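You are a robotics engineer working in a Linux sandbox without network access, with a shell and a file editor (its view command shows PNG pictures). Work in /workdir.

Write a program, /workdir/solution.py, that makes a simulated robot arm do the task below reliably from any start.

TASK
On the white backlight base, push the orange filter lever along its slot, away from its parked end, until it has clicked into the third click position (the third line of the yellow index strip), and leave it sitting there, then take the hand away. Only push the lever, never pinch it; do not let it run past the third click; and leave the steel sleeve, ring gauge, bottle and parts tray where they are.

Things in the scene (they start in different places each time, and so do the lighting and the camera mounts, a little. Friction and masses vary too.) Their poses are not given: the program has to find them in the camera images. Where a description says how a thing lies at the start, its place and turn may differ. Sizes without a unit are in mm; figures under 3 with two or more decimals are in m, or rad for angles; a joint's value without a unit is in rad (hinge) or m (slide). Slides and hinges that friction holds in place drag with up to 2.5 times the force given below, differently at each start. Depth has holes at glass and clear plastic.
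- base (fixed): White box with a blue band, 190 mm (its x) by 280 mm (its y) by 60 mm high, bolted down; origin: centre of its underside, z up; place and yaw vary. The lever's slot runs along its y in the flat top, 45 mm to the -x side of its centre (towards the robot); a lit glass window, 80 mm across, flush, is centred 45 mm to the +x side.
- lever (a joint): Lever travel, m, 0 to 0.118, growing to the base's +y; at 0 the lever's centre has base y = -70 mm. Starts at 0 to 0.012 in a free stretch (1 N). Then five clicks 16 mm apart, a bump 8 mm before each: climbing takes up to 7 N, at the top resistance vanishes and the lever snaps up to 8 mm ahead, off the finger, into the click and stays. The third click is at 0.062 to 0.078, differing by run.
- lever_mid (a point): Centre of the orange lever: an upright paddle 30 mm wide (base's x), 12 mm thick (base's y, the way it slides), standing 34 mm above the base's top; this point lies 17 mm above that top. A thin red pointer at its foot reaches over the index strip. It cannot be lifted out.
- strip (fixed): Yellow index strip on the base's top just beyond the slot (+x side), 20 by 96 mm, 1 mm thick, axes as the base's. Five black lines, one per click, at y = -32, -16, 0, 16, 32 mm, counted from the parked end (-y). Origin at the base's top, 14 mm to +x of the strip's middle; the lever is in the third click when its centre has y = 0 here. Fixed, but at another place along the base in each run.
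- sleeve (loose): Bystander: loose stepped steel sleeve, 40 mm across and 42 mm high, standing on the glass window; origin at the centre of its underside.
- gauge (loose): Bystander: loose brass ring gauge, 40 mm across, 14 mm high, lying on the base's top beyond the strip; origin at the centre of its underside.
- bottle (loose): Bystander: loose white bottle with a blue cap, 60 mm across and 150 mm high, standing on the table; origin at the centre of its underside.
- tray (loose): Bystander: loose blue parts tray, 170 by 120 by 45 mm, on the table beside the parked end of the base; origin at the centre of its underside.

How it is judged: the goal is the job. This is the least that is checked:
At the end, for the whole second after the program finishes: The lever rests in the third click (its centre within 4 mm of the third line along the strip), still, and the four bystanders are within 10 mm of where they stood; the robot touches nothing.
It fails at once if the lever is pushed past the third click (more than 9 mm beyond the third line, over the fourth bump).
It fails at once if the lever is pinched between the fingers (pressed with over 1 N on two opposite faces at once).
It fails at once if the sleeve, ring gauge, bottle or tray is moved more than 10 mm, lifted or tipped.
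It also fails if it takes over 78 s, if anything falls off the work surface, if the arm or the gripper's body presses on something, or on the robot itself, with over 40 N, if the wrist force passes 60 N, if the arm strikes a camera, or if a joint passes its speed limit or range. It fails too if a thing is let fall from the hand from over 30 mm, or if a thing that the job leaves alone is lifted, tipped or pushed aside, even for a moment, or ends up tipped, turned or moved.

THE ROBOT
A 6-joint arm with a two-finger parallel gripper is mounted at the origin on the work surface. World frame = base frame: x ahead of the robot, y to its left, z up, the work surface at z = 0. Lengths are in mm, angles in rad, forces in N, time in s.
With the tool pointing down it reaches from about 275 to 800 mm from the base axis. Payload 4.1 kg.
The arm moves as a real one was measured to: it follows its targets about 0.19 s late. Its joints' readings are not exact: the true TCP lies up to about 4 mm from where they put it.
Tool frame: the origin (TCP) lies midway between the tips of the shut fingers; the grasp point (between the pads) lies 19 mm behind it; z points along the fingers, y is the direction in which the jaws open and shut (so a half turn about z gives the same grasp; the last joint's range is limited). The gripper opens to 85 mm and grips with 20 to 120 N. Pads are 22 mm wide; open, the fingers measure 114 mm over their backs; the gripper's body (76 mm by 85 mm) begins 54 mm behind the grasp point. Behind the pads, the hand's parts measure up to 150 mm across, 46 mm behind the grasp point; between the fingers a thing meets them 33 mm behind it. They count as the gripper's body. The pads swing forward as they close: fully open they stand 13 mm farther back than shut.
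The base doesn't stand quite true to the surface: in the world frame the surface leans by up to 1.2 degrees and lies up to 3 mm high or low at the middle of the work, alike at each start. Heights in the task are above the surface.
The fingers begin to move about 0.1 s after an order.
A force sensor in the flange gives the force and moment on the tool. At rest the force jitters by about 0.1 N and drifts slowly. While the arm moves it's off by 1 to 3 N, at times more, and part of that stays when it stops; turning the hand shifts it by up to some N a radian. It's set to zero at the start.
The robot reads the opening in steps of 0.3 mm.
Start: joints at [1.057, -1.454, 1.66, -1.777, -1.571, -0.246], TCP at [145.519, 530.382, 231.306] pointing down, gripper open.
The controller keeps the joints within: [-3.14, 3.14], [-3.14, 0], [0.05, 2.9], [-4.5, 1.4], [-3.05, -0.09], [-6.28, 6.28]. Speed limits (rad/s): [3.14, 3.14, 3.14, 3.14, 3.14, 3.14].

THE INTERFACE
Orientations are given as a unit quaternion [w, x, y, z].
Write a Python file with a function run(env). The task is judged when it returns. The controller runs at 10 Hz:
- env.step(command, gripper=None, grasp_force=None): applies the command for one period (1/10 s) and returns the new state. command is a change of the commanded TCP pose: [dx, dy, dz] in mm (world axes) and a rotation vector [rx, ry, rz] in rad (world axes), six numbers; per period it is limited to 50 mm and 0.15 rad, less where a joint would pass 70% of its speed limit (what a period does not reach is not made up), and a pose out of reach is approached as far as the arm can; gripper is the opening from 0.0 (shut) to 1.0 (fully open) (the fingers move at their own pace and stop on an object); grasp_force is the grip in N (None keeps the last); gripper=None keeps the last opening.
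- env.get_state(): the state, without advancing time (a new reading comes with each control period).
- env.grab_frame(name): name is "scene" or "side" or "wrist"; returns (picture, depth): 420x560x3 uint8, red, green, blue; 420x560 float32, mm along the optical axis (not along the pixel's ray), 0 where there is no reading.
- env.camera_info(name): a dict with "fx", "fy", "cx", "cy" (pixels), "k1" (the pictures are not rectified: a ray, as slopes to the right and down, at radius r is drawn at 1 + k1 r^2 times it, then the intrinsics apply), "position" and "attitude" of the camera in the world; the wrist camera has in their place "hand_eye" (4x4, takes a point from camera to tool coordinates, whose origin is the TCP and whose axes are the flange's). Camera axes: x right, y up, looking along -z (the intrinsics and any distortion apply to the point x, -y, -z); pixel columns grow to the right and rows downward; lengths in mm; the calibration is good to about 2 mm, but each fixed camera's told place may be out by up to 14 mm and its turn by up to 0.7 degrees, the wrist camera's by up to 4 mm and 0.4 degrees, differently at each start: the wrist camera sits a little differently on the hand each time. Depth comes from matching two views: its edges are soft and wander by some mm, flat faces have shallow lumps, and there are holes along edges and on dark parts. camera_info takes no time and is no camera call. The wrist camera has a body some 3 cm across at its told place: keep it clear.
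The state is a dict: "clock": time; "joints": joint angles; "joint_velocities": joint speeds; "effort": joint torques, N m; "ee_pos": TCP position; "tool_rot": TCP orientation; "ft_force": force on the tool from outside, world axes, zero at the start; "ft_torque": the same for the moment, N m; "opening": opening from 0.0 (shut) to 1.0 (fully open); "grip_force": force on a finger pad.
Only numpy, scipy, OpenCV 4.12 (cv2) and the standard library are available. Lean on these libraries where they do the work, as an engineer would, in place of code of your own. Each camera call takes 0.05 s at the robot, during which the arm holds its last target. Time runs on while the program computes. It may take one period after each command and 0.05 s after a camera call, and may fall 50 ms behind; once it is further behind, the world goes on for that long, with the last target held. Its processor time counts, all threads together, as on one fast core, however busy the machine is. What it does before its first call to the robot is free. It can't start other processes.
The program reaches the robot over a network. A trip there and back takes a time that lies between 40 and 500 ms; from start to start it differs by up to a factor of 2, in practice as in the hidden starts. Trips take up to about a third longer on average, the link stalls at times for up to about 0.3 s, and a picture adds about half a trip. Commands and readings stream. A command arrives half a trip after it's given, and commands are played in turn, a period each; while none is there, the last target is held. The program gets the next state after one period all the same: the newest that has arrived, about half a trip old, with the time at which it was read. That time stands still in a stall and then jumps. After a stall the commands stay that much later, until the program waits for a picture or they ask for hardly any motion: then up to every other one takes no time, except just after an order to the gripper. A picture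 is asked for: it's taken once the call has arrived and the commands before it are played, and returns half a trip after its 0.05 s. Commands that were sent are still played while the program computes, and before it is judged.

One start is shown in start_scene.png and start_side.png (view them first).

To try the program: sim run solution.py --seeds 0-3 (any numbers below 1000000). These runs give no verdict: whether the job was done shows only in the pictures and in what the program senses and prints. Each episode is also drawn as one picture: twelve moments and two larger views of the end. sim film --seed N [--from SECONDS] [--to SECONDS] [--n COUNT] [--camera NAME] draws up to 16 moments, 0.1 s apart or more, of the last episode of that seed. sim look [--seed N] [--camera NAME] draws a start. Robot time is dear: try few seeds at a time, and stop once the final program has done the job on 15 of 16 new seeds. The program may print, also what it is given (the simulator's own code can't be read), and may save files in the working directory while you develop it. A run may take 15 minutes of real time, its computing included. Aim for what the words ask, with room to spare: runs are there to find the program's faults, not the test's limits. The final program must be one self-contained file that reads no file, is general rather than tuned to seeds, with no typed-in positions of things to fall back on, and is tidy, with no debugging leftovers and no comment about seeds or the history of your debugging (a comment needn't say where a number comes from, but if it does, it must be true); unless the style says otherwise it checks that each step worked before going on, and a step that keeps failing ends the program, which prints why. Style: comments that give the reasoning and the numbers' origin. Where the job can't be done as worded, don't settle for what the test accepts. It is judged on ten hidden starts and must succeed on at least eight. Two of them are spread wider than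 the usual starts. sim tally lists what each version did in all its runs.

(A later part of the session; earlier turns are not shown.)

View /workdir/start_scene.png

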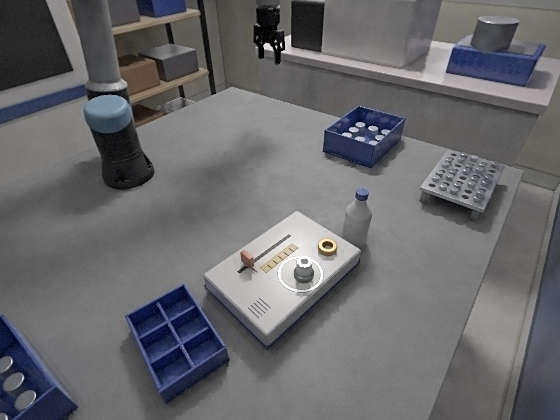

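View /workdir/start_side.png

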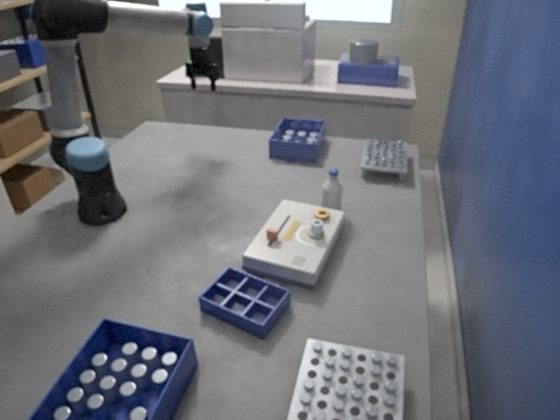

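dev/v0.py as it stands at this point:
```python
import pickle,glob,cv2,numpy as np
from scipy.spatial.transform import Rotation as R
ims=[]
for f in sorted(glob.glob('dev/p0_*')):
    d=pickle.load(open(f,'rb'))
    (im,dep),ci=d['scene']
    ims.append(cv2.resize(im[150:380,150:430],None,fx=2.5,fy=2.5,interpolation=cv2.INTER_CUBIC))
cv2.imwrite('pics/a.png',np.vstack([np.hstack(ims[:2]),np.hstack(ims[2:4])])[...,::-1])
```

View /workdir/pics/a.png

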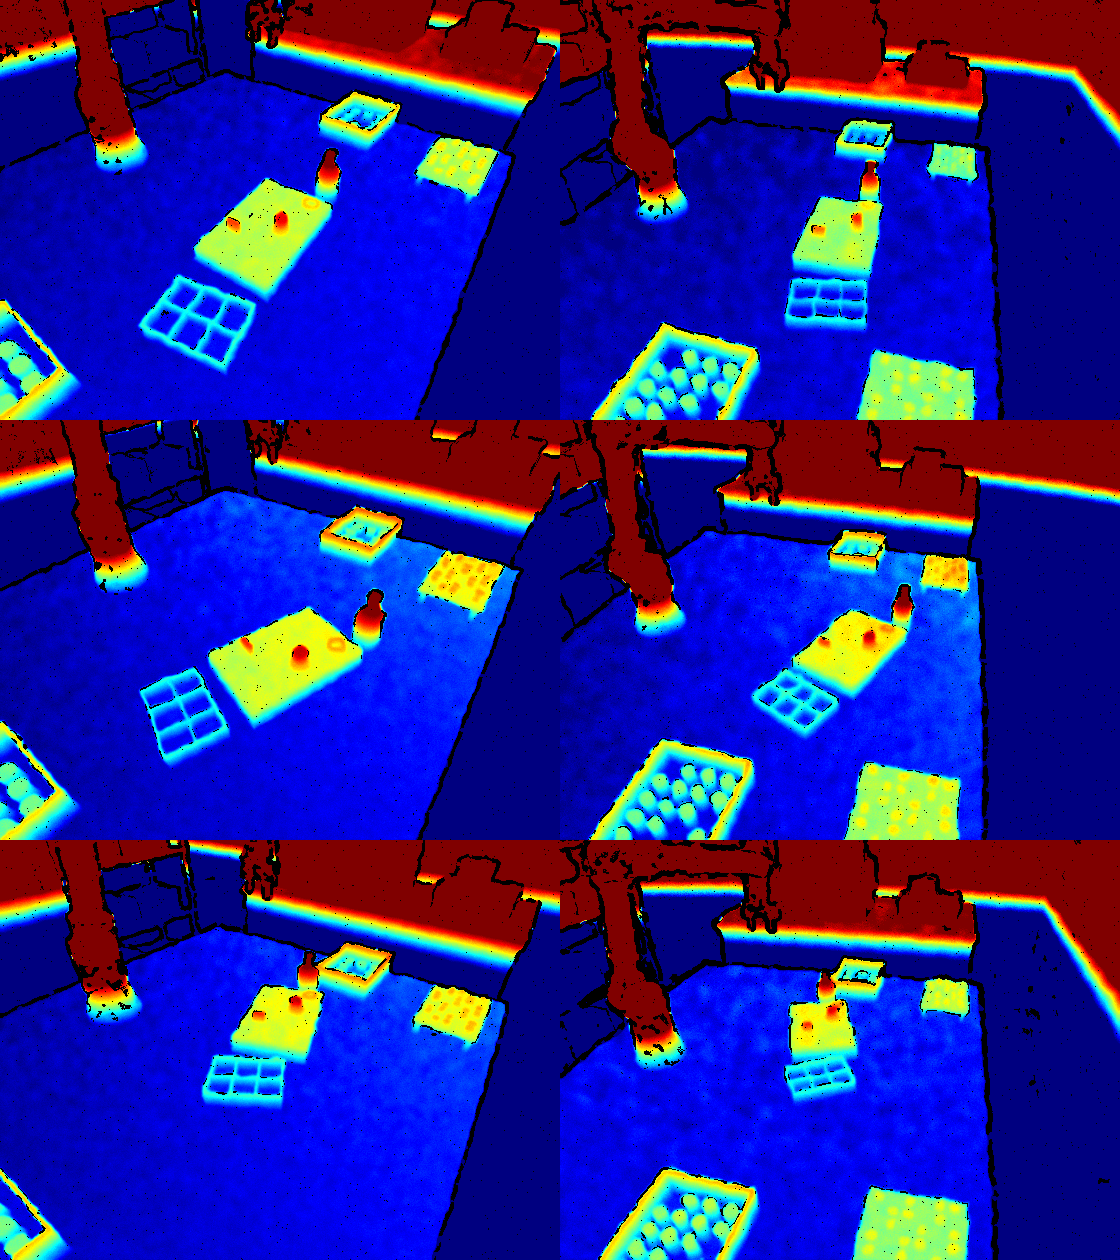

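```bash
cd /workdir; cat > dev/lib.py <<'E'
import cv2
import numpy as np
from scipy.spatial.transform import Rotation
UP = np.array([0.0, 0.0, 1.0])
class Failure(Exception): pass
def rotation(q): return Rotation.from_quat(np.roll(q, -1))
def unit(v): return v / np.linalg.norm(v)
class View:
    def __init__(self, picture, depth, info, state):
        self.picture, self.depth = picture, depth
        self.K = np.array([[info["fx"], 0, info["cx"]], [0, info["fy"], info["cy"]], [0, 0, 1.0]])
        self.dist = np.array([info["k1"], 0, 0, 0.0])
        if "hand_eye" in info:
            tool, he = rotation(state["tool_rot"]).as_matrix(), np.asarray(info["hand_eye"])
            axes, self.eye = tool @ he[:3, :3], tool @ he[:3, 3] + state["ee_pos"]
        else:
            axes, self.eye = rotation(info["attitude"]).as_matrix(), np.asarray(info["position"])
        self.axes = axes * [1, -1, -1]
    def rays(self, px):
        s = cv2.undistortPoints(np.asarray(px, float).reshape(-1, 1, 2), self.K, self.dist)[:, 0]
        return np.c_[s, np.ones(len(s))] @ self.axes.T
    def cloud(self, mask):
        v, u = np.nonzero(mask & (self.depth > 0))
        return self.eye + self.rays(np.c_[u, v]) * self.depth[v, u, None]
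    def project(self,p):
        c=(p-self.eye)@self.axes
        s=c[...,:2]/c[...,2:]
        s=s*(1+self.dist[0]*(s**2).sum(-1,keepdims=True))
        return s*self.K[[0,1],[0,1]]+self.K[:2,2]
def fit_plane(p, bands):
    A = np.c_[p[:, :2], np.ones(len(p))]
    c = np.array([0, 0, np.median(p[:, 2])])
    for b in bands:
        k = np.abs(A @ c - p[:, 2]) < b
        c = np.linalg.lstsq(A[k], p[k, 2], rcond=None)[0]
    return c
def orange(im):
    h,s,v=cv2.split(cv2.cvtColor(im,cv2.COLOR_RGB2HSV))
    return (h>=4)&(h<=15)&(s>90)&(v>40)
def find_base(view):
    p=view.cloud(np.ones(view.depth.shape,bool))
    p=p[(np.hypot(p[:,0],p[:,1])<950)&(np.abs(p[:,2]-30)<80)]
    table=fit_plane(p[np.abs(p[:,2])<30][::10],(20,10,5))
    h=lambda q:q[:,2]-q[:,:2]@table[:2]-table[2]
    top=p[np.abs(h(p)-60)<9]
    o=view.cloud(orange(view.picture)); o=o[np.abs(h(o)-82)<20]
    cell=5;g=np.zeros((400,400),np.uint8)
    ij=(top[:,:2]/cell+200).round().astype(int); g[ij[:,1],ij[:,0]]=1
    g=cv2.morphologyEx(g,cv2.MORPH_CLOSE,np.ones((3,3)))
    g=cv2.morphologyEx(g,cv2.MORPH_OPEN,cv2.getStructuringElement(cv2.MORPH_ELLIPSE,(5,5)))
    best=None
    for c in cv2.findContours(g,cv2.RETR_EXTERNAL,cv2.CHAIN_APPROX_SIMPLE)[0]:
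        ctr,(a,b),ang=cv2.minAreaRect(c)
        ctr=(np.array(ctr)-200)*cell
        if abs(min(a,b)*cell-190)>40 or abs(max(a,b)*cell-280)>50: continue
        ang=np.radians(ang if a>b else ang+90)
        for s in (1,-1):
            y=s*np.array([np.cos(ang),np.sin(ang)]);x=np.array([y[1],-y[0]])
            n=(np.linalg.norm(o[:,:2]-(ctr-45*x-64*y),axis=1)<35).sum()
            if best is None or n>best[0]: best=(n,ctr,x,y,a*cell,b*cell,ctr@table[:2]+table[2]+60,table)
    return best
class Arm:
    def __init__(s,env):
        s.env=env;s.state=env.get_state();s.pos=s.state['ee_pos'].copy();s.rot=rotation(s.state['tool_rot']);s.log=[]
    def step(s,pos,rot,g=None):
        s.state=s.env.step(np.r_[pos-s.pos,(rot*s.rot.inv()).as_rotvec()],gripper=g)
        s.pos,s.rot=pos,rot; s.log.append((pos.copy(),s.state))
    def move(s,pos,rot=None,speed=200,g=None):
        rot=s.rot if rot is None else rot
        p0,r0=s.pos,s.rot; rv=(rot*r0.inv()).as_rotvec()
        n=int(max(2,np.ceil(15*max(np.linalg.norm(pos-p0)/speed,np.linalg.norm(rv)/0.8))))
        for i in range(1,n+1):
            t=i/n;t=t*t*(3-2*t)
            s.step(p0+t*(pos-p0),Rotation.from_rotvec(t*rv)*r0,g)
    def settle(s):
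        for i in range(25):
            s.step(s.pos,s.rot)
            if i>=2 and np.linalg.norm(s.state['ee_pos']-s.pos)<1 and np.abs(s.state['joint_velocities']).max()<0.006: break
        return i
E
cat > dev/t1.py <<'E'
import sys,glob,pickle;sys.path.insert(0,'dev')
from lib import *
for f in sorted(glob.glob('dev/p0_*')):
    d=pickle.load(open(f,'rb'))
    for n in ('scene','side'):
        (im,dep),ci=d[n]; b=find_base(View(im,dep,ci,None)); print(n,b[0],b[1],np.degrees(np.arctan2(b[2][1],b[2][0])),b[4:])
E
python3 dev/t1.py
cat dev/lib.py > dev/probe1.py; cat >> dev/probe1.py <<'E'
import pickle,os
def run(env):
    arm=Arm(env);rec=[]
    def grab(n):
        im,dep=env.grab_frame(n);r=(im,dep,env.camera_info(n),env.get_state());rec.append(r);return View(*r)
    n,c,x,y,_,_,z,_=find_base(grab('scene'))
    x=np.r_[x,0];y=np.r_[y,0];c=np.r_[c,z]
    rot=Rotation.from_matrix(np.c_[y,x,-UP])
    p=c-45*x-60*y;p[2]=235
    arm.move(p,rot,speed=300,g=0);print(arm.settle(),arm.state['clock'],arm.state['ee_pos']-arm.pos,arm.state['ft_force'],arm.state['joints'])
    grab('wrist')
    for dy,dz in((-60,90),(-100,60)):
        arm.move(c-45*x+dy*y+dz*UP);print(arm.settle(),arm.state['clock'],arm.state['ee_pos']-arm.pos,arm.state['ft_force'])
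        grab('wrist')
    k=len([f for f in os.listdir('/workdir/dev') if f.startswith('p1_')])
    pickle.dump(rec,open('/workdir/dev/p1_%d_%d.pkl'%(k,np.random.randint(1e6)),'wb'))
E
```

```text
scene 131 [5.63585815e+02 5.05981445e-01] 3.945185899734492 (194.02189254760742, 292.23684310913086, np.float64(51.71160000249553), array([ 9.83862201e-03,  4.54125892e-03, -1.38356056e+01]))
side 81 [572.80715942  -1.64382935] 4.236394405364993 (193.35912704467773, 289.9463653564453, np.float64(48.97639160770191), array([ 1.00518100e-02, -2.10250848e-03, -1.67848133e+01]))
scene 78 [606.25   8.75] -18.434951782226562 (286.1861038208008, 199.22346115112305, np.float64(55.36245123357565), array([ 7.57656273e-03,  1.99181316e-02, -9.40512357e+00]))
side 66 [625.04119873   7.41897583] -17.969139099121094 (290.50859451293945, 196.28612518310547, np.float64(59.21438998601613), array([  0.01611754,   0.01302132, -10.95633843]))
scene 68 [459.4682312 224.9887085] 19.6538257598877 (191.3753890991211, 317.16522216796875, np.float64(56.82880232215821), array([ 9.01835714e-03,  1.49060508e-02, -1.06685394e+01]))
side 55 [460.04257202 217.38418579] 20.22485923767089 (189.8910140991211, 315.57958602905273, np.float64(57.34177128545644), array([ 1.71239052e-03,  6.49814104e-03, -4.85859435e+00]))
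scene 0 [591.61209106 -18.56018066] -23.025497436523434 (284.61233139038086, 196.7207145690918, np.float64(72.64197834869073), array([-7.48013540e-04,  1.73235056e-02,  1.34060396e+01]))
side 44 [590.35888672 -11.16470337] -22.166343688964854 (290.3470993041992, 202.5398063659668, np.float64(59.35883470586218), array([-0.00296885,  0.0139197 ,  1.26693208]))
```

```bash
cd /workdir; sed -i 's/(h>=4)&(h<=15)&(s>90)/(h>=2)\&(h<=15)\&(s>55)/' dev/lib.py dev/probe1.py; python3 dev/t1.py | cut -c1-60; sim run dev/probe1.py --seeds 0-3; cat > dev/v2.py <<'E'
import pickle,glob,cv2,numpy as np
rows=[]
for f in sorted(glob.glob('dev/p1_*')):
    d=pickle.load(open(f,'rb'))
    rows.append(np.hstack([r[0] for r in d[1:]]))
cv2.imwrite('pics/a.png',np.vstack(rows)[...,::-1])
E
python3 dev/v2.py
```

View /workdir/pics/a.png

```text
scene 166 [5.63585815e+02 5.05981445e-01] 3.945185899734492 
side 120 [572.80715942  -1.64382935] 4.236394405364993 (193.
scene 135 [606.25   8.75] -18.434951782226562 (286.186103820
side 101 [625.04119873   7.41897583] -17.969139099121094 (29
scene 113 [459.4682312 224.9887085] 19.6538257598877 (191.37
side 89 [460.04257202 217.38418579] 20.22485923767089 (189.8
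scene 59 [591.61209106 -18.56018066] -23.025497436523434 (28
side 80 [590.35888672 -11.16470337] -22.166343688964854 (290
seed 0: ran (8.77 s, 0.06 s of it while the program computed)
  peaks (forces smoothed over 0.04 s; joint_speed as a share of its limit): {'wrist_N': 0.86, 'joint_speed': 0.23}
  printed:
    4 4.2417 [-0.1491866   0.23036187 -0.00181938] [0.32402629 0.50254375 0.22702835] [-0.361692 -1.5042    1.706232 -1.77282  -1.570776 -1.530624]
    6 5.7833 [-0.00918818  0.00292713  0.08215457] [ 0.56260762 -0.28231017  0.25656894]
    6 7.1583 [0.01519618 0.06158058 0.0561866 ] [0.45608654 0.66353375 0.39055813]
seed 1: ran (7.39 s, 0.05 s of it while the program computed)
  peaks (forces smoothed over 0.04 s; joint_speed as a share of its limit): {'wrist_N': 0.83, 'joint_speed': 0.33}
  printed:
    5 3.175 [-0.04791043  0.0723084   0.00830407] [0.95684133 2.39088497 0.04844644] [ 0.044088 -1.666644  1.866024 -1.770168 -1.570788 -1.869588]
    5 4.6667 [ 0.0014307  -0.00748336  0.13900995] [1.15087806 1.49859911 0.21495592]
    5 5.8583 [-0.0491044   0.1331106   0.11557042] [1.10988342 1.9456412  0.15669712]
seed 2: ran (8.55 s, 0.05 s of it while the program computed)
  peaks (forces smoothed over 0.04 s; joint_speed as a share of its limit): {'wrist_N': 0.86, 'joint_speed': 0.22}
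  printed:
    4 4.275 [-0.07472744  0.11726586 -0.01091925] [-0.01303263 -0.02108123  0.25428073] [-0.3102   -1.465788  1.664196 -1.769172 -1.570788 -1.559244]
    6 5.8583 [ 0.01588022 -0.00487238  0.12891532] [-0.1490179  -0.6386897   0.83192124]
    5 7.025 [0.05085922 0.10602308 0.10186904] [0.32276425 0.44484323 0.27931686]
seed 3: ran (8.53 s, 0.05 s of it while the program computed)
  peaks (forces smoothed over 0.04 s; joint_speed as a share of its limit): {'wrist_N': 0.81, 'joint_speed': 0.27}
  printed:
    4 4.2833 [-0.09585697  0.16055176 -0.01970899] [-0.88482456  0.66761282 -0.15792508] [-0.375972 -1.511688  1.714284 -1.773372 -1.570812 -2.015484]
    5 5.7917 [ 0.01003124 -0.00254276  0.15878381] [-0.0670435   0.09787345  0.0784822 ]
    5 7.0 [-0.01523854  0.13486956  0.07712969] [-0.52238317  0.17861834 -0.1776554 ]
seed 0 drawn, picture: /workdir/pics/film_8_0.png
seed 1 drawn, picture: /workdir/pics/film_8_1.png
seed 2 drawn, picture: /workdir/pics/film_8_2.png
seed 3 drawn, picture: /workdir/pics/film_8_3.png
4 run
```

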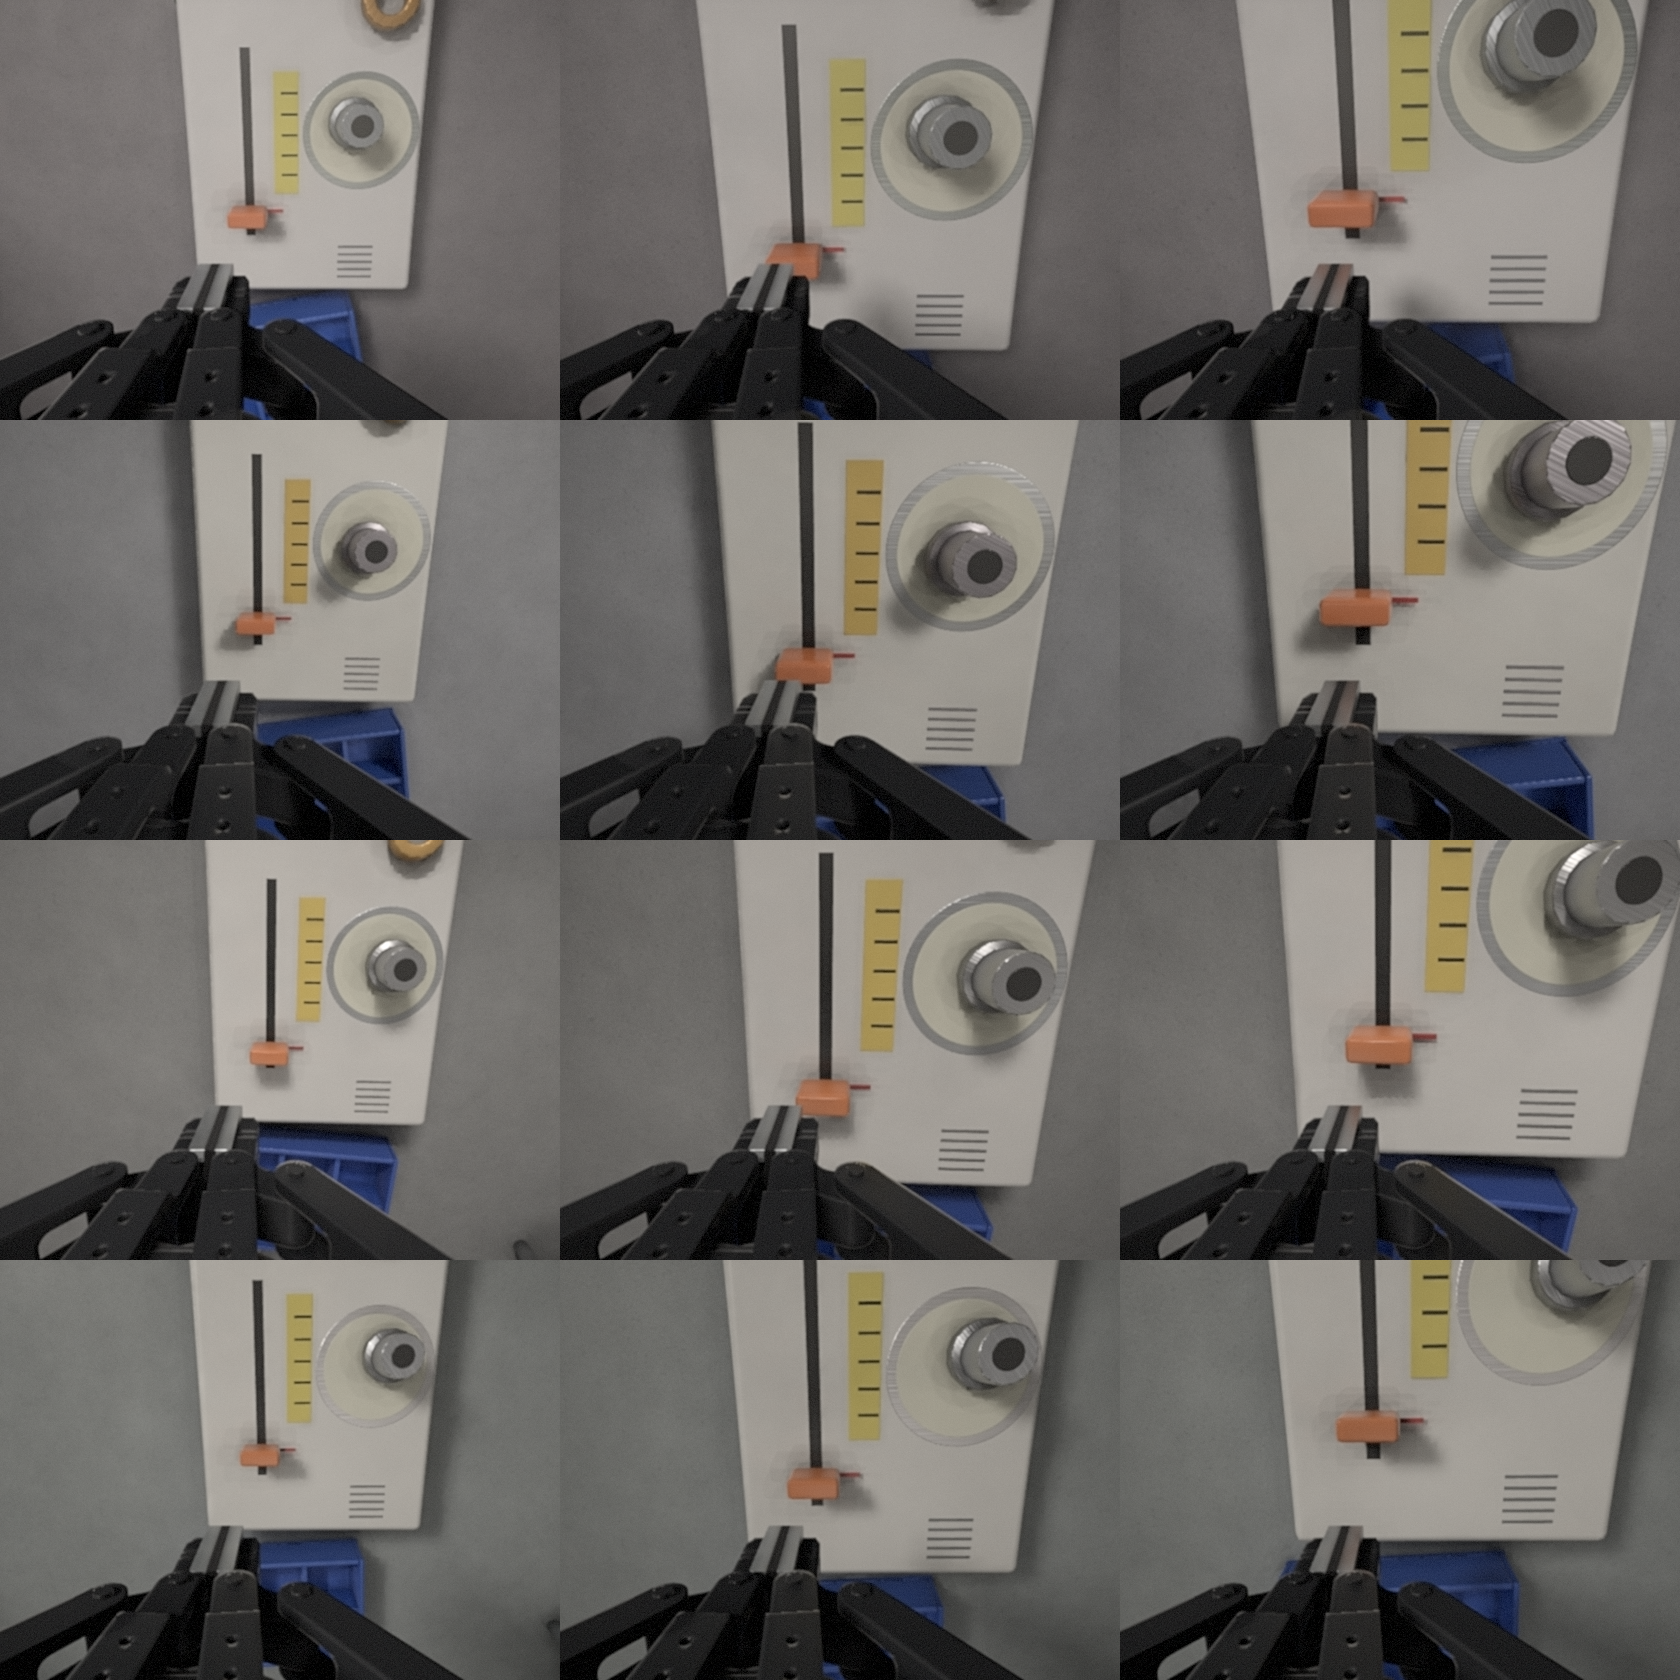

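```bash
cd /workdir; cat > dev/t2.py <<'E'
import sys,glob,pickle;sys.path.insert(0,'dev')
from lib import *
np.set_printoptions(precision=4,suppress=True)
rows=[]
for f in sorted(glob.glob('dev/p1_*')):
    d=pickle.load(open(f,'rb'))
    n,c,x,y,_,_,z,_=find_base(View(*d[0]));x=np.r_[x,0];y=np.r_[y,0];c=np.r_[c,z]
    row=[]
    for r in d[1:]:
        v=View(*r);p=v.cloud(np.ones((420,560),bool))[::7]
        q=p-c;p=p[(abs(q@x)<85)&(abs(q@y)<125)&(abs(q[:,2])<25)]
        pl=fit_plane(p,(10,4,2));res=p[:,2]-p[:,:2]@pl[:2]-pl[2]
        o=v.cloud(orange(v.picture));ho=o[:,2]-o[:,:2]@pl[:2]-pl[2];o=o[ho>28]
        print(pl[:2],(c-30*x-30*y)[:2]@pl[:2]+pl[2],z,np.std(res[abs(res)<4]),np.median((o-c)@x),np.median((o-c)@y),np.median(ho[ho>28]))
        b,a=np.mgrid[70:-110:-1/3,-90:30:1/3]
        P=c+a[...,None]*x+b[...,None]*y;P[...,2]=P[...,:2]@pl[:2]+pl[2]
        m=v.project(P).astype(np.float32)
        row.append(cv2.remap(v.picture,m,None,cv2.INTER_LINEAR))
    rows.append(np.hstack(row))
cv2.imwrite('pics/a.png',np.vstack([np.hstack(rows[:2]),np.hstack(rows[2:])])[...,::-1])
E
python3 dev/t2.py
```

View /workdir/pics/a.png

```text
[0.0186 0.0089] 65.79915397411408 56.82880232215821 0.871673148575293 -46.48680513321236 -77.82274123423024 32.83649654921057
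[0.0186 0.0096] 65.45245822707905 56.82880232215821 0.7934262002366373 -41.292265742928535 -74.43292937511379 33.48053105611097
[0.0183 0.0142] 65.31901712032757 56.82880232215821 0.7743412590195589 -46.30689444741958 -79.25231206580557 33.57665692990376
[0.0172 0.0048] 65.1357448163082 51.71160000249553 0.8534588493958435 -40.578813742241586 -67.59649151097926 33.37622572844875
[0.0175 0.0061] 64.95194090089343 51.71160000249553 0.7901067636404673 -39.66895439271737 -66.0680776139297 33.435962903833584
[0.0181 0.0089] 64.80487213957605 51.71160000249553 0.7678569027971922 -40.710103709836346 -67.59609246001341 33.607326338155644
[0.0242 0.0052] 63.04088142883925 55.36245123357565 0.8822055462083196 -28.789298572409734 -76.35787579774423 33.115704350691615
[0.0244 0.0057] 63.03157345499106 55.36245123357565 0.8241081824007814 -30.60803005601828 -75.31770145825283 33.49257088093776
[0.0272 0.0083] 63.12968987149272 55.36245123357565 0.7947929431113315 -31.542440874038384 -77.05544315671077 33.590927074379884
[0.0148 0.0072] 63.8304819860292 72.64197834869073 0.8699412350251279 -36.90086763482864 -60.808628072632956 33.30921817127065
[0.0162 0.0077] 63.923489170783434 72.64197834869073 0.8233451496866985 -36.28373018550563 -60.843465194478604 33.56735815949
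[0.0172 0.0096] 64.03067126487619 72.64197834869073 0.7842771860478072 -36.552522241650756 -61.691185189625415 33.637184510345705
```

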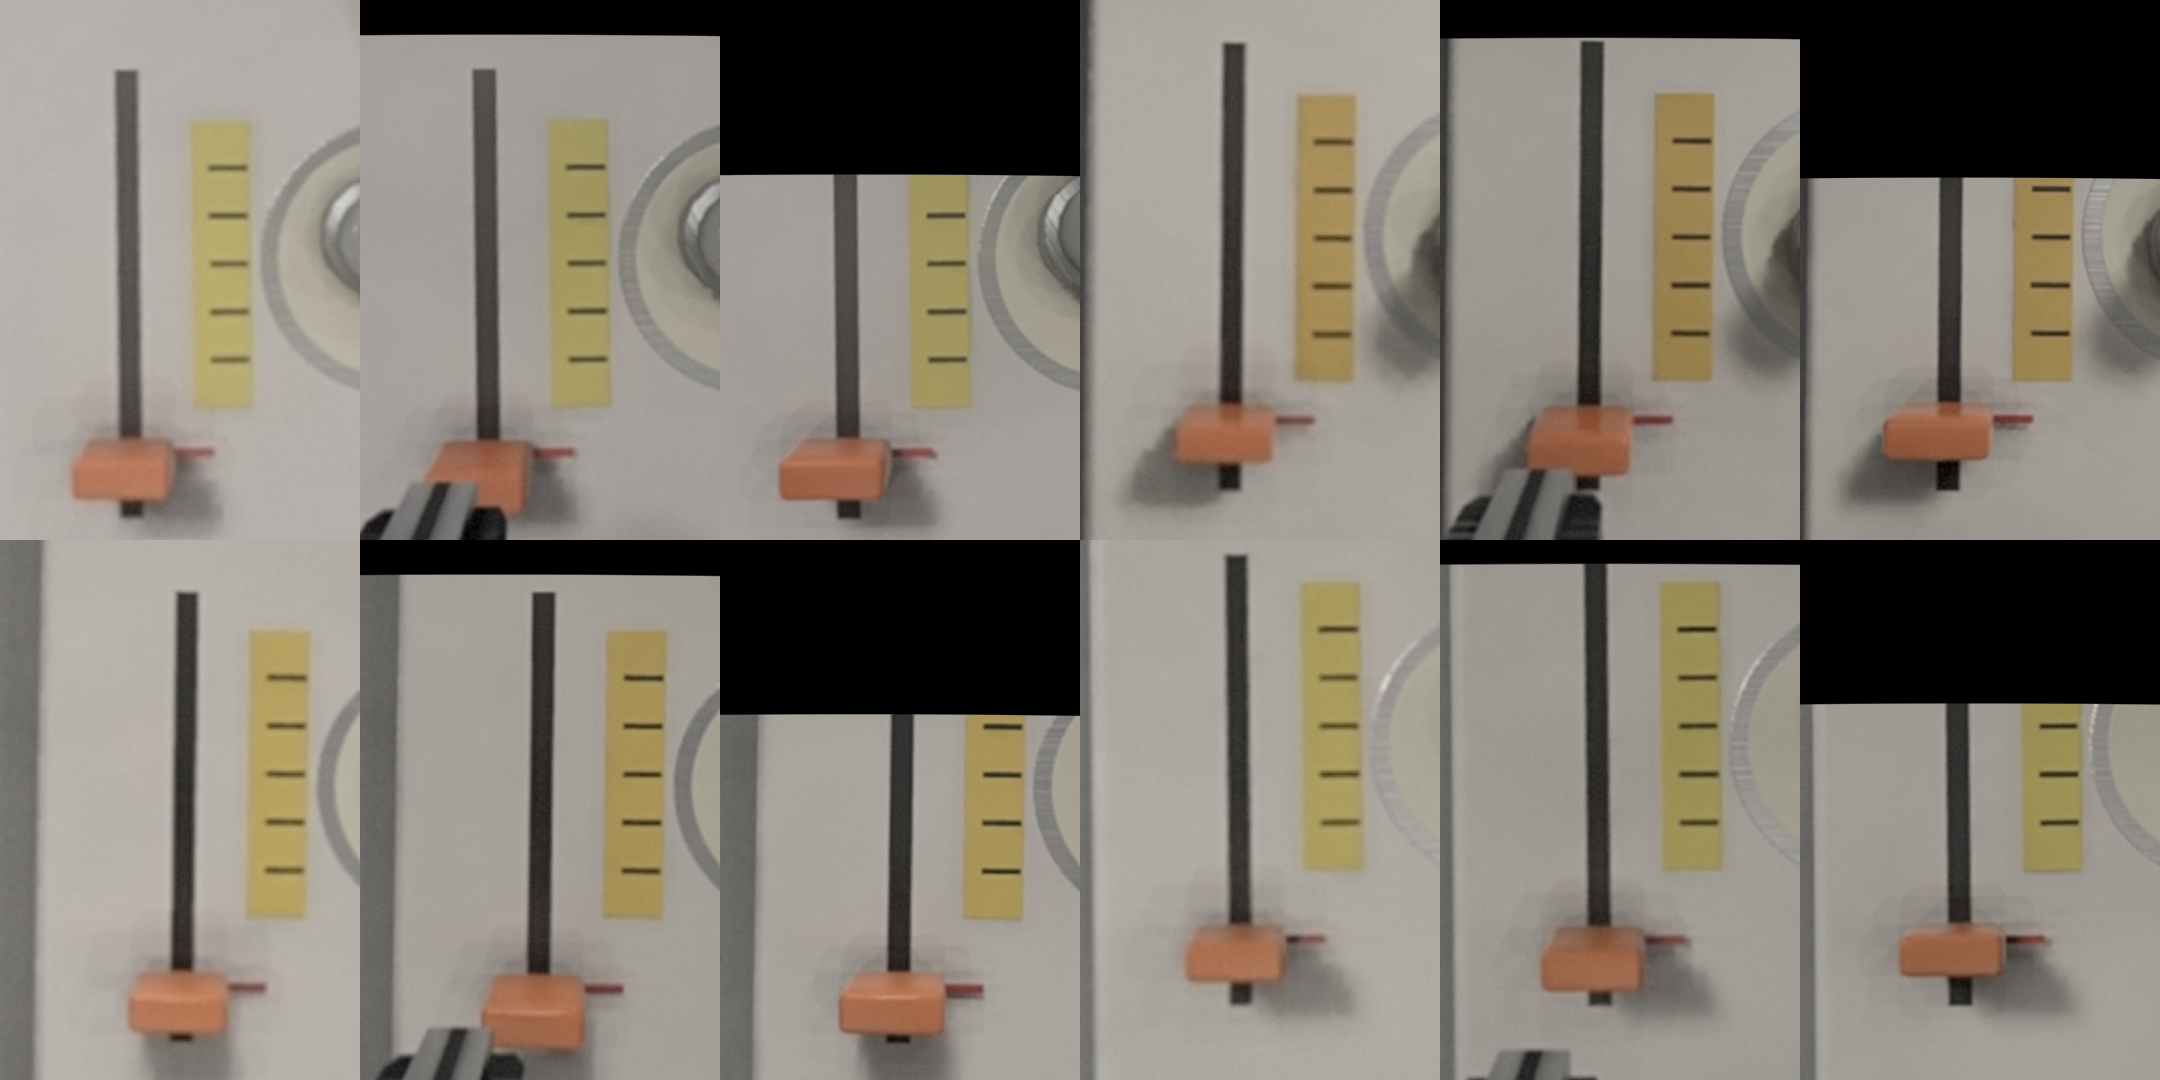

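```bash
cd /workdir; cat > solution.py <<'E'
"""Push the filter lever of the backlight base into its third click.

1. A fixed camera finds the lever and the way the base is turned, to a few centimetres.
2. The wrist camera finds the index strip, which gives the slot and the third line.
3. The shut fingers come down behind the lever and push it with the edges of their pads.
   Shut fingers that touch only one face cannot pinch.
4. The last click is approached in small steps. After each, the lever's red pointer is read
   against the strip's lines in one picture, so errors of the arm and camera mount cancel.
5. The hand backs off, rises, and reads the pointer once more.

Lengths are in mm, forces in N, angles in rad, time in s.
"""
import cv2
import numpy as np
from scipy.ndimage import gaussian_filter1d, median_filter
from scipy.spatial.transform import Rotation

# From the task description.
PERIOD = 0.1
BASE_SIZE, BASE_HEIGHT = np.array([190.0, 280.0]), 60.0
PARKED = np.array([-45.0, -64.0])   # lever on the base, in the middle of its starting range
PARKED_TO_THIRD = 64.0              # middle of that range (6) to middle of the click's (70)
STRIP_SIZE = (20.0, 96.0)
PITCH = 16.0
LINES = PITCH * np.arange(-2, 3)
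CONTACT = 11.0 + 6.0                # TCP to lever centre in contact: half a pad + half a lever

# Measured in wrist pictures, across the slot from its middle.
STRIP_X = 31.0                      # middle of the strip
LINE_BAND = (31.0, 38.0)            # the lines run from 27 to 40
POINTER_BAND = (18.0, 26.0)         # the pointer runs from 15 to 28
POINTER_Z = 3.0                     # its height above the top, roughly

# The camera's mount (4 mm, 0.4 degrees) leaves the fingers' place uncertain by about 5 mm.
PUSH_Z = 15.0       # tips 10 clear of the top at worst, with about 19 of pad on the 34 high lever
HOVER_Z = 55.0      # tips clear of the lever (34) and the sleeve (42)
GAP = 13.0          # room left behind the lever when coming down
BLIND_END = -19.0   # pushed so far without looking, it stays short of the third bump (-8)
NUDGE = 3.0         # so the finger stops at most 3 past that bump, 13 short of the fourth
FINGER_END = 2.0    # never pushed further: even 5 out, this is short of the fourth bump (+8)
IN_CLICK = 1.5      # the task allows 4
PUSH_SPEED = 10.0   # mm/s; slow, because force readings and commands are both late
PUSH_FORCE = 28.0   # a bump takes up to 7 x 2.5, and the sensor may be off by 3 or more
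TOUCH_FORCE = 10.0  # well above the sensor's error in a move that should touch nothing
TRIES = 3

MAP_CELL = 0.5      # size of a pixel in top-down maps, about that of a wrist camera pixel
UP = np.array([0.0, 0.0, 1.0])


class Failure(Exception):
    """A step did not work; the message says why."""


def rotation(wxyz):
    return Rotation.from_quat(np.roll(wxyz, -1))


def unit(vector):
    return vector / np.linalg.norm(vector)


def retry(action):
    """Repeat a step that moves nothing, such as a look, until it works or keeps failing."""
    for _ in range(TRIES - 1):
        try:
            return action()
        except Failure as failure:
            print(f"Trying again: {failure}")
    return action()


# ---------------------------------------------------------------------------- geometry

class Frame:
    """Axes on the base's top: y along the slot, x towards the strip, z up.

    The origin is on the slot at the third line, so the lever's y is its miss from the goal.
    """

    def __init__(self, origin, along, normal=UP):
        x = unit(np.cross(along, normal))
        self.origin, self.axes = origin, np.c_[x, np.cross(normal, x), normal]

    def world(self, local):
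        return self.origin + np.asarray(local) @ self.axes.T

    def local(self, world):
        return (world - self.origin) @ self.axes

    def hand(self):
        """Fingers down, tool x along the slot: the camera rides ahead, over the strip."""
        x, y, z = self.axes.T
        return Rotation.from_matrix(np.c_[y, x, -z])


class View:
    """One picture with its depth and the camera's pose. The arm must be at rest."""

    def __init__(self, env, name):
        self.picture, self.depth = env.grab_frame(name)
        info = env.camera_info(name)
        self.matrix = np.array([[info["fx"], 0, info["cx"]], [0, info["fy"], info["cy"]], [0, 0, 1]])
        self.k1 = info["k1"]
        if "hand_eye" in info:
            state, mount = env.get_state(), np.asarray(info["hand_eye"])
            tool = rotation(state["tool_rot"]).as_matrix()
            axes, self.eye = tool @ mount[:3, :3], tool @ mount[:3, 3] + state["ee_pos"]
        else:
            axes, self.eye = rotation(info["attitude"]).as_matrix(), np.asarray(info["position"])
        self.axes = axes * [1, -1, -1]   # to OpenCV's: y down, looking along +z

    def cloud(self, stride=1):
        """World points and colours of the pixels that have depth."""
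        rows, cols = stride * np.array(np.nonzero(self.depth[::stride, ::stride] > 0))
        if len(rows) == 0:
            raise Failure("the camera gives no depth")
        pixels = np.c_[cols, rows].astype(float)[:, None]
        slopes = cv2.undistortPoints(pixels, self.matrix, np.array([self.k1, 0, 0, 0]))[:, 0]
        rays = np.c_[slopes, np.ones(len(slopes))] @ self.axes.T
        return self.eye + rays * self.depth[rows, cols, None], self.picture[rows, cols]

    def top_down(self, frame, xs, ys, z):
        """The picture laid on the frame's plane at height z; rows are ys, columns xs."""
        x, y = np.meshgrid(xs, ys)
        seen = (frame.world(np.dstack([x, y, np.full_like(x, z)])) - self.eye) @ self.axes
        slopes = seen[..., :2] / seen[..., 2:]
        slopes *= 1 + self.k1 * np.sum(slopes ** 2, axis=-1, keepdims=True)
        pixels = slopes * np.diag(self.matrix)[:2] + self.matrix[:2, 2]
        return cv2.remap(self.picture, pixels.astype(np.float32), None, cv2.INTER_LINEAR,
                         borderMode=cv2.BORDER_REPLICATE).astype(np.float32)


def span(low, high):
    return np.arange(low, high + MAP_CELL / 2, MAP_CELL)


def fit_plane(points, bands):
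    """(a, b, c) of z = a x + b y + c, refitted to the points within ever narrower bands."""
    if len(points) < 200:
        raise Failure("too little depth to fit a plane")
    terms = np.c_[points[:, :2], np.ones(len(points))]
    plane = np.array([0.0, 0.0, np.median(points[:, 2])])
    for band in bands:
        near = np.abs(terms @ plane - points[:, 2]) < band
        plane = np.linalg.lstsq(terms[near], points[near, 2], rcond=None)[0]
    return plane


# ---------------------------------------------------------------------------- seeing

def find_base(view):
    """A rough Frame from a fixed camera, and the share of the base's top that bears it out.

    Each orange thing at the lever's height is tried as the parked lever, with the base turned
    every way about it. The right guess has a flat top wherever the base's outline reaches.
    """
    reach, cell = 1000.0, 8.0   # all of the work surface, in cells coarser than the far pixels
    points, colours = view.cloud()
    near = (np.hypot(*points[:, :2].T) < reach - cell) & (np.abs(points[:, 2] - 40) < 90)
    points, colours = points[near], colours[near]
    table = fit_plane(points[np.abs(points[:, 2]) < 35][::10], (20, 10, 5))
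    height = points[:, 2] - points[:, :2] @ table[:2] - table[2]
    size = int(2 * reach / cell)

    def cells(xy):
        index = np.clip(((xy + reach) / cell).astype(int), 0, size - 1)
        return index[..., 0], index[..., 1]

    def grid(chosen):
        marks = np.zeros((size, size), np.uint8)
        marks[cells(points[chosen, :2])] = 1
        return marks

    top = cv2.morphologyEx(grid(np.abs(height - BASE_HEIGHT) < 9), cv2.MORPH_CLOSE, np.ones((2, 2)))
    # Lenient on colour, as glare bleaches the lever; 16 up leaves out the 14 high brass gauge.
    red, green, blue = colours.T.astype(float)
    orange = (red > 1.15 * green) & (red > 1.25 * blue) & (red > 40)
    orange &= (height > BASE_HEIGHT + 16) & (height < BASE_HEIGHT + 45)
    count, labels = cv2.connectedComponents(cv2.dilate(grid(orange), np.ones((2, 2))))
    blob = labels[cells(points[orange, :2])]

    samples = (np.mgrid[-0.5:0.5:20j, -0.5:0.5:29j].reshape(2, -1).T * BASE_SIZE) - PARKED
    yaws = np.radians(np.arange(0, 360, 2))
    turns = Rotation.from_euler("z", yaws[:, None]).as_matrix()
    outlines = samples @ turns[:, :2, :2].transpose(0, 2, 1)
    best_share, best_frame = 0.0, None
    for label in range(1, count):
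        if np.sum(blob == label) < 6:
            continue
        lever = np.median(points[orange][blob == label, :2], axis=0)
        shares = gaussian_filter1d(top[cells(lever + outlines)].mean(axis=1), 1.5, mode="wrap")
        if shares.max() > best_share:
            along = turns[shares.argmax()][:, 1]
            foot = np.r_[lever, lever @ table[:2] + table[2] + BASE_HEIGHT]
            best_share, best_frame = shares.max(), Frame(foot + PARKED_TO_THIRD * along, along)
    return best_share, best_frame


def locate_base(env):
    """The better of the two fixed cameras' findings."""
    share, frame = max((find_base(View(env, name)) for name in ("scene", "side")),
                       key=lambda found: found[0])
    if share < 0.65:
        raise Failure("the fixed cameras show no base with an orange lever on it")
    return frame


def find_strip(view, guess):
    """The Frame that a wrist picture of the whole strip gives; guess may be 40 mm out."""
    points, _ = view.cloud(stride=3)
    x, y, z = guess.local(points).T
    plane = fit_plane(points[(np.abs(x - 20) < 60) & (np.abs(y) < 100) & (np.abs(z) < 30)], (10, 4, 2))
    origin = np.r_[guess.origin[:2], guess.origin[:2] @ plane[:2] + plane[2]]
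    flat = Frame(origin, guess.axes[:, 1], unit(np.r_[-plane[:2], 1]))

    xs, ys = span(STRIP_X - 70, STRIP_X + 70), span(-110, 110)
    image = view.top_down(flat, xs, ys, 1.0)
    # Most of the map is the white top, so dividing by the median takes out the light's tint.
    image /= np.median(image[::4, ::4].reshape(-1, 3), axis=0).astype(np.float32) + 1
    hue, saturation, _ = cv2.split(cv2.cvtColor(cv2.GaussianBlur(image, (5, 5), 0), cv2.COLOR_RGB2HSV))
    # The strip runs from amber to greenish yellow and glare may pale it; its size identifies it.
    for least in (0.25, 0.17, 0.35, 0.10):
        yellow = ((hue > 28) & (hue < 85) & (saturation > least)).astype(np.uint8)
        yellow = cv2.morphologyEx(yellow, cv2.MORPH_OPEN, np.ones((5, 5)))
        yellow = cv2.morphologyEx(yellow, cv2.MORPH_CLOSE, np.ones((9, 1)))   # bridges the lines
        for outline in cv2.findContours(yellow, cv2.RETR_EXTERNAL, cv2.CHAIN_APPROX_SIMPLE)[0]:
            sides = np.sort(cv2.minAreaRect(outline)[1]) * MAP_CELL
            if np.all(np.abs(sides - STRIP_SIZE) < (4, 6)):
                m = cv2.moments(cv2.convexHull(outline))
                middle = flat.world([xs[0] + MAP_CELL * m["m10"] / m["m00"],
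                                     ys[0] + MAP_CELL * m["m01"] / m["m00"], 0])
                skew = 0.5 * np.arctan2(2 * m["mu11"], m["mu02"] - m["mu20"])
                along, normal = flat.axes @ [np.sin(skew), np.cos(skew), 0], flat.axes[:, 2]
                return Frame(middle - STRIP_X * np.cross(along, normal), along, normal)
    raise Failure("the wrist camera does not show the whole yellow strip")


def read_lever(view, frame):
    """How far the lever's pointer is past the third line (negative: short of it)."""
    ys = span(-95, 50)
    window = int(10 / MAP_CELL) + 1   # the background is what is wider than a line or the pointer

    # Slide the comb of five lines by up to 5 mm: under half a pitch, so it cannot skip a line.
    grey = view.top_down(frame, span(*LINE_BAND), ys, 1.0)[..., :2].mean(axis=(1, 2))
    dark = gaussian_filter1d(1 - grey / (median_filter(grey, window) + 1), 0.5 / MAP_CELL)
    shifts = np.arange(-5, 5, 0.1)
    teeth = np.interp(shifts[:, None] + LINES, ys, dark)
    best = teeth.sum(axis=1).argmax()
    if np.sum(teeth[best] > 0.12) < 2:
        raise Failure("the strip's lines are not where they should be")

    # R - 2G + B is large for red, about nil for white and negative for yellow.
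    colour = view.top_down(frame, span(*POINTER_BAND), ys, POINTER_Z).mean(axis=1)
    red = colour @ [1, -2, 1] / (colour.sum(axis=1) + 30)
    red = gaussian_filter1d(red - median_filter(red, window), 0.5 / MAP_CELL)
    peak = red.argmax()
    if red[peak] < 0.05:
        raise Failure("the lever's red pointer is not in sight")
    weights = np.clip(red - red[peak] / 2, 0, None) * (np.abs(ys - ys[peak]) < 4)
    return np.average(ys, weights=weights) - shifts[best]


# ---------------------------------------------------------------------------- moving

class Arm:
    """Keeps the commanded pose. Steps stay well inside the controller's limits, so none is cut."""

    def __init__(self, env):
        self.env, self.state = env, env.get_state()
        self.position = np.array(self.state["ee_pos"])
        self.attitude = rotation(self.state["tool_rot"])
        self.tare()

    def tare(self):
        """Take the present force reading as that of a free hand."""
        self.free_force = np.array(self.state["ft_force"])

    def step(self, position, attitude):
        turn = (attitude * self.attitude.inv()).as_rotvec()
        self.state = self.env.step(np.r_[position - self.position, turn], gripper=0.0)
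        self.position, self.attitude = position, attitude

    def check_force(self, limit):
        force = np.linalg.norm(self.state["ft_force"] - self.free_force)
        if force > limit:
            raise Failure(f"the hand met {force:.0f} N where at most {limit:.0f} N was expected")

    def move(self, goal, attitude=None, speed=150.0, limit=np.inf):
        """Go to goal in a straight line, easing in and out, and come to rest there."""
        start = self.position
        self.follow(lambda share: start + share * (goal - start), np.linalg.norm(goal - start),
                    attitude, speed, limit)

    def swing(self, goal, attitude):
        """Go to goal round the robot's axis, so that the hand never cuts in close to it."""
        ends = np.array([[np.hypot(x, y), np.arctan2(y, x), z] for x, y, z in (self.position, goal)])

        def path(share):
            radius, bearing, z = ends[0] + share * (ends[1] - ends[0])
            return np.array([radius * np.cos(bearing), radius * np.sin(bearing), z])

        length = np.linalg.norm((ends[1] - ends[0]) * [1, ends[:, 0].max(), 1])
        self.follow(path, length, attitude, 300.0, np.inf)

    def follow(self, path, length, attitude, speed, limit):
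        first = self.attitude
        turn = np.zeros(3) if attitude is None else (attitude * first.inv()).as_rotvec()
        # The easing curve peaks at 1.5 times its mean speed; turns peak at 0.8 rad/s.
        count = int(np.ceil(1.5 * max(length / speed, np.linalg.norm(turn) / 0.8, PERIOD) / PERIOD))
        for time in np.arange(1, count + 1) / count:
            share = time * time * (3 - 2 * time)
            self.step(path(share), Rotation.from_rotvec(share * turn) * first)
            self.check_force(limit)
        self.settle(limit)

    def settle(self, limit):
        """Wait out the arm's lag and the link's delay, which together stay under 1.5 s."""
        for waited in range(30):
            self.step(self.position, self.attitude)
            self.check_force(limit)
            miss = np.linalg.norm(self.state["ee_pos"] - self.position)
            if waited >= 3 and miss < 1.0 and np.abs(self.state["joint_velocities"]).max() < 0.006:
                return
        if miss > 3.0:
            raise Failure(f"the arm stopped {miss:.0f} mm from its target")


# ---------------------------------------------------------------------------- the job

def survey(env, arm):
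    """Find the strip, first from high up and then from close by, square to the slot."""
    frame = retry(lambda: locate_base(env))
    # From 190 over the top (100 over the bottle) the strip has some 40 mm to spare in the picture.
    arm.swing(frame.world([0, -35, 190]), frame.hand())
    frame = retry(lambda: find_strip(View(env, "wrist"), frame))
    # From here both the strip's far end and the parked lever are in the picture.
    arm.move(frame.world([0, -60, 125]), frame.hand())
    return retry(lambda: find_strip(View(env, "wrist"), frame))


def look(env, frame):
    lever = retry(lambda: read_lever(View(env, "wrist"), frame))
    if lever > PITCH / 2:
        raise Failure(f"the lever is {lever:.1f} mm past the third line")
    return lever


def push(env, arm, frame, lever):
    """Come down behind the lever and push it until its pointer is on the third line."""
    finger = lever - GAP   # where the lever's centre would be if it touched the fingers
    arm.move(frame.world([0, finger - CONTACT, HOVER_Z]), frame.hand())
    if arm.state["opening"] > 0.03:
        raise Failure("the fingers did not shut")
    arm.tare()
    arm.move(frame.world([0, finger - CONTACT, PUSH_Z]), speed=25.0, limit=TOUCH_FORCE)
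    arm.tare()

    # Up to here the lever cannot yet be over the third bump, or has not been touched.
    finger = max(BLIND_END, lever - GAP / 2)
    while True:
        arm.move(frame.world([0, finger - CONTACT, PUSH_Z]), speed=PUSH_SPEED, limit=PUSH_FORCE)
        lever = look(env, frame)
        if lever > -IN_CLICK:
            return
        if finger >= FINGER_END or lever < finger - 8:
            raise Failure(f"the lever does not follow the fingers: it is {-lever:.1f} mm short")
        # Never further than the lever has left to go, so the push itself cannot pass the line.
        finger = min(finger + min(NUDGE, -lever), FINGER_END)


def withdraw(arm, frame):
    """Back off the lever before rising, so that the pads do not drag on it."""
    x, y, z = frame.local(arm.position)
    if z < HOVER_Z - 1:
        y -= 10
        arm.move(frame.world([x, y, z]), speed=40.0)
    arm.move(frame.world([x, y, 125]))


def run(env):
    arm = Arm(env)
    try:
        frame = survey(env, arm)
        lever = look(env, frame)
        print(f"The lever starts {-lever:.1f} mm short of the third line.")
        # A pass takes up to about 25 s, so the time limit has room for two.
        for _ in range(2):
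            try:
                push(env, arm, frame, lever)
            except Failure as failure:
                print(f"Push broken off: {failure}")
            withdraw(arm, frame)
            lever = look(env, frame)
            if lever > -2 * IN_CLICK:
                break
        if abs(lever) > 2 * IN_CLICK:
            raise Failure(f"the lever rests {lever:+.1f} mm from the third line")
        print(f"Done: the lever rests {lever:+.1f} mm from the third line and the hand is clear.")
    except Failure as failure:
        print(f"Stopped: {failure}")
E
cat > dev/t3.py <<'E'
import sys,glob,pickle,time;sys.path.insert(0,'.')
from solution import *
np.set_printoptions(precision=2,suppress=True)
class E:
    def __init__(s,r): s.r=r
    def grab_frame(s,n): return s.r[:2]
    def camera_info(s,n): return s.r[2]
    def get_state(s): return s.r[3]
yaw=lambda f:round(np.degrees(np.arctan2(f.axes[1,0],f.axes[0,0])),2)
if __name__=='__main__':
  for f in sorted(glob.glob('dev/p0_*')):
    d=pickle.load(open(f,'rb'))
    for n in ('scene','side'):
        t=time.time();s,fr=find_base(View(E((*d[n][0],d[n][1])),n));print(n,round(s,2),fr.origin,yaw(fr),time.time()-t)
  for f in sorted(glob.glob('dev/p1_*')):
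    d=pickle.load(open(f,'rb'))
    s,fr=find_base(View(E(d[0]),''));print(fr.origin,yaw(fr))
    for r in d[1:3]:
        fr=find_strip(View(E(r),''),fr);print('  ',fr.origin,yaw(fr))
    print('  ',[read_lever(View(E(r),''),fr) for r in d[1:]])
E
python3 dev/t3.py
cat > dev/mk.sh <<'E'
cat /workdir/solution.py > /workdir/dev/traced.py
cat >> /workdir/dev/traced.py <<'F'

_run=run
_rl=read_lever
def run(env):
    import pickle
    rec={'steps':[],'frames':[],'reads':[]}
    class W:
        def step(s,c,**k):
            st=env.step(c,**k);rec['steps'].append((c,st));return st
        def get_state(s): return env.get_state()
        def camera_info(s,n): return env.camera_info(n)
        def grab_frame(s,n):
            r=env.grab_frame(n);rec['frames'].append((*r,env.camera_info(n),env.get_state()));return r
    def rl(v,f):
        r=_rl(v,f);st=env.get_state();rec['frame']=(f.origin,f.axes)
        l=f.local(st['ee_pos'])
        print('t %.1f finger %.1f z %.1f lever %.2f F'%(st['clock'],l[1]+CONTACT,l[2],r),(st['ft_force']@f.axes).round(1));return r
    globals()['read_lever']=rl
    _run(W())
    pickle.dump(rec,open('/workdir/dev/r_%d.pkl'%abs(rec['frames'][0][2]['position'][0]*1000),'wb'))
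F
E
sh dev/mk.sh
```

```text
scene 0.89 [521.58  -4.99  51.  ] 4.0 0.0488588809967041
side 0.86 [529.39  -2.66  48.63] 2.0 0.03665351867675781
scene 0.88 [564.45  16.63  53.85] -18.0 0.040035247802734375
side 0.83 [580.    16.52  57.58] -18.0 0.03927922248840332
scene 0.83 [425.01 191.87  55.3 ] 18.0 0.04105210304260254
side 0.81 [423.86 191.1   56.68] 20.0 0.03778481483459473
scene 0.9 [552.99  -3.52  71.88] -20.0 0.04230332374572754
side 0.87 [552.94  -1.04  58.85] -22.0 0.04017162322998047
[425.01 191.87  55.3 ] 18.0
   [421.   191.84  65.46] 20.25
   [420.14 192.04  65.09] 20.17
   [np.float64(-61.94090241097471), np.float64(-62.030381264556496), np.float64(-61.8422094001646)]
[521.58  -4.99  51.  ] 4.0
   [524.95 -11.03  65.08] 3.62
   [524.3  -10.5   64.87] 3.44
   [np.float64(-60.43613251711352), np.float64(-59.80872732762762), np.float64(-59.99655258660845)]
[564.45  16.63  53.85] -18.0
   [576.83  10.87  63.38] -19.16
   [575.84  11.16  63.35] -19.27
   [np.float64(-70.50131833458775), np.float64(-70.65721103321444), np.float64(-70.60040060854817)]
[552.99  -3.52  71.88] -20.0
   [560.34   3.55  64.23] -22.5
   [560.03   3.44  64.36] -22.5
   [np.float64(-70.44279595568021), np.float64(-70.4730487617589), np.float64(-70.23289157704498)]
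```

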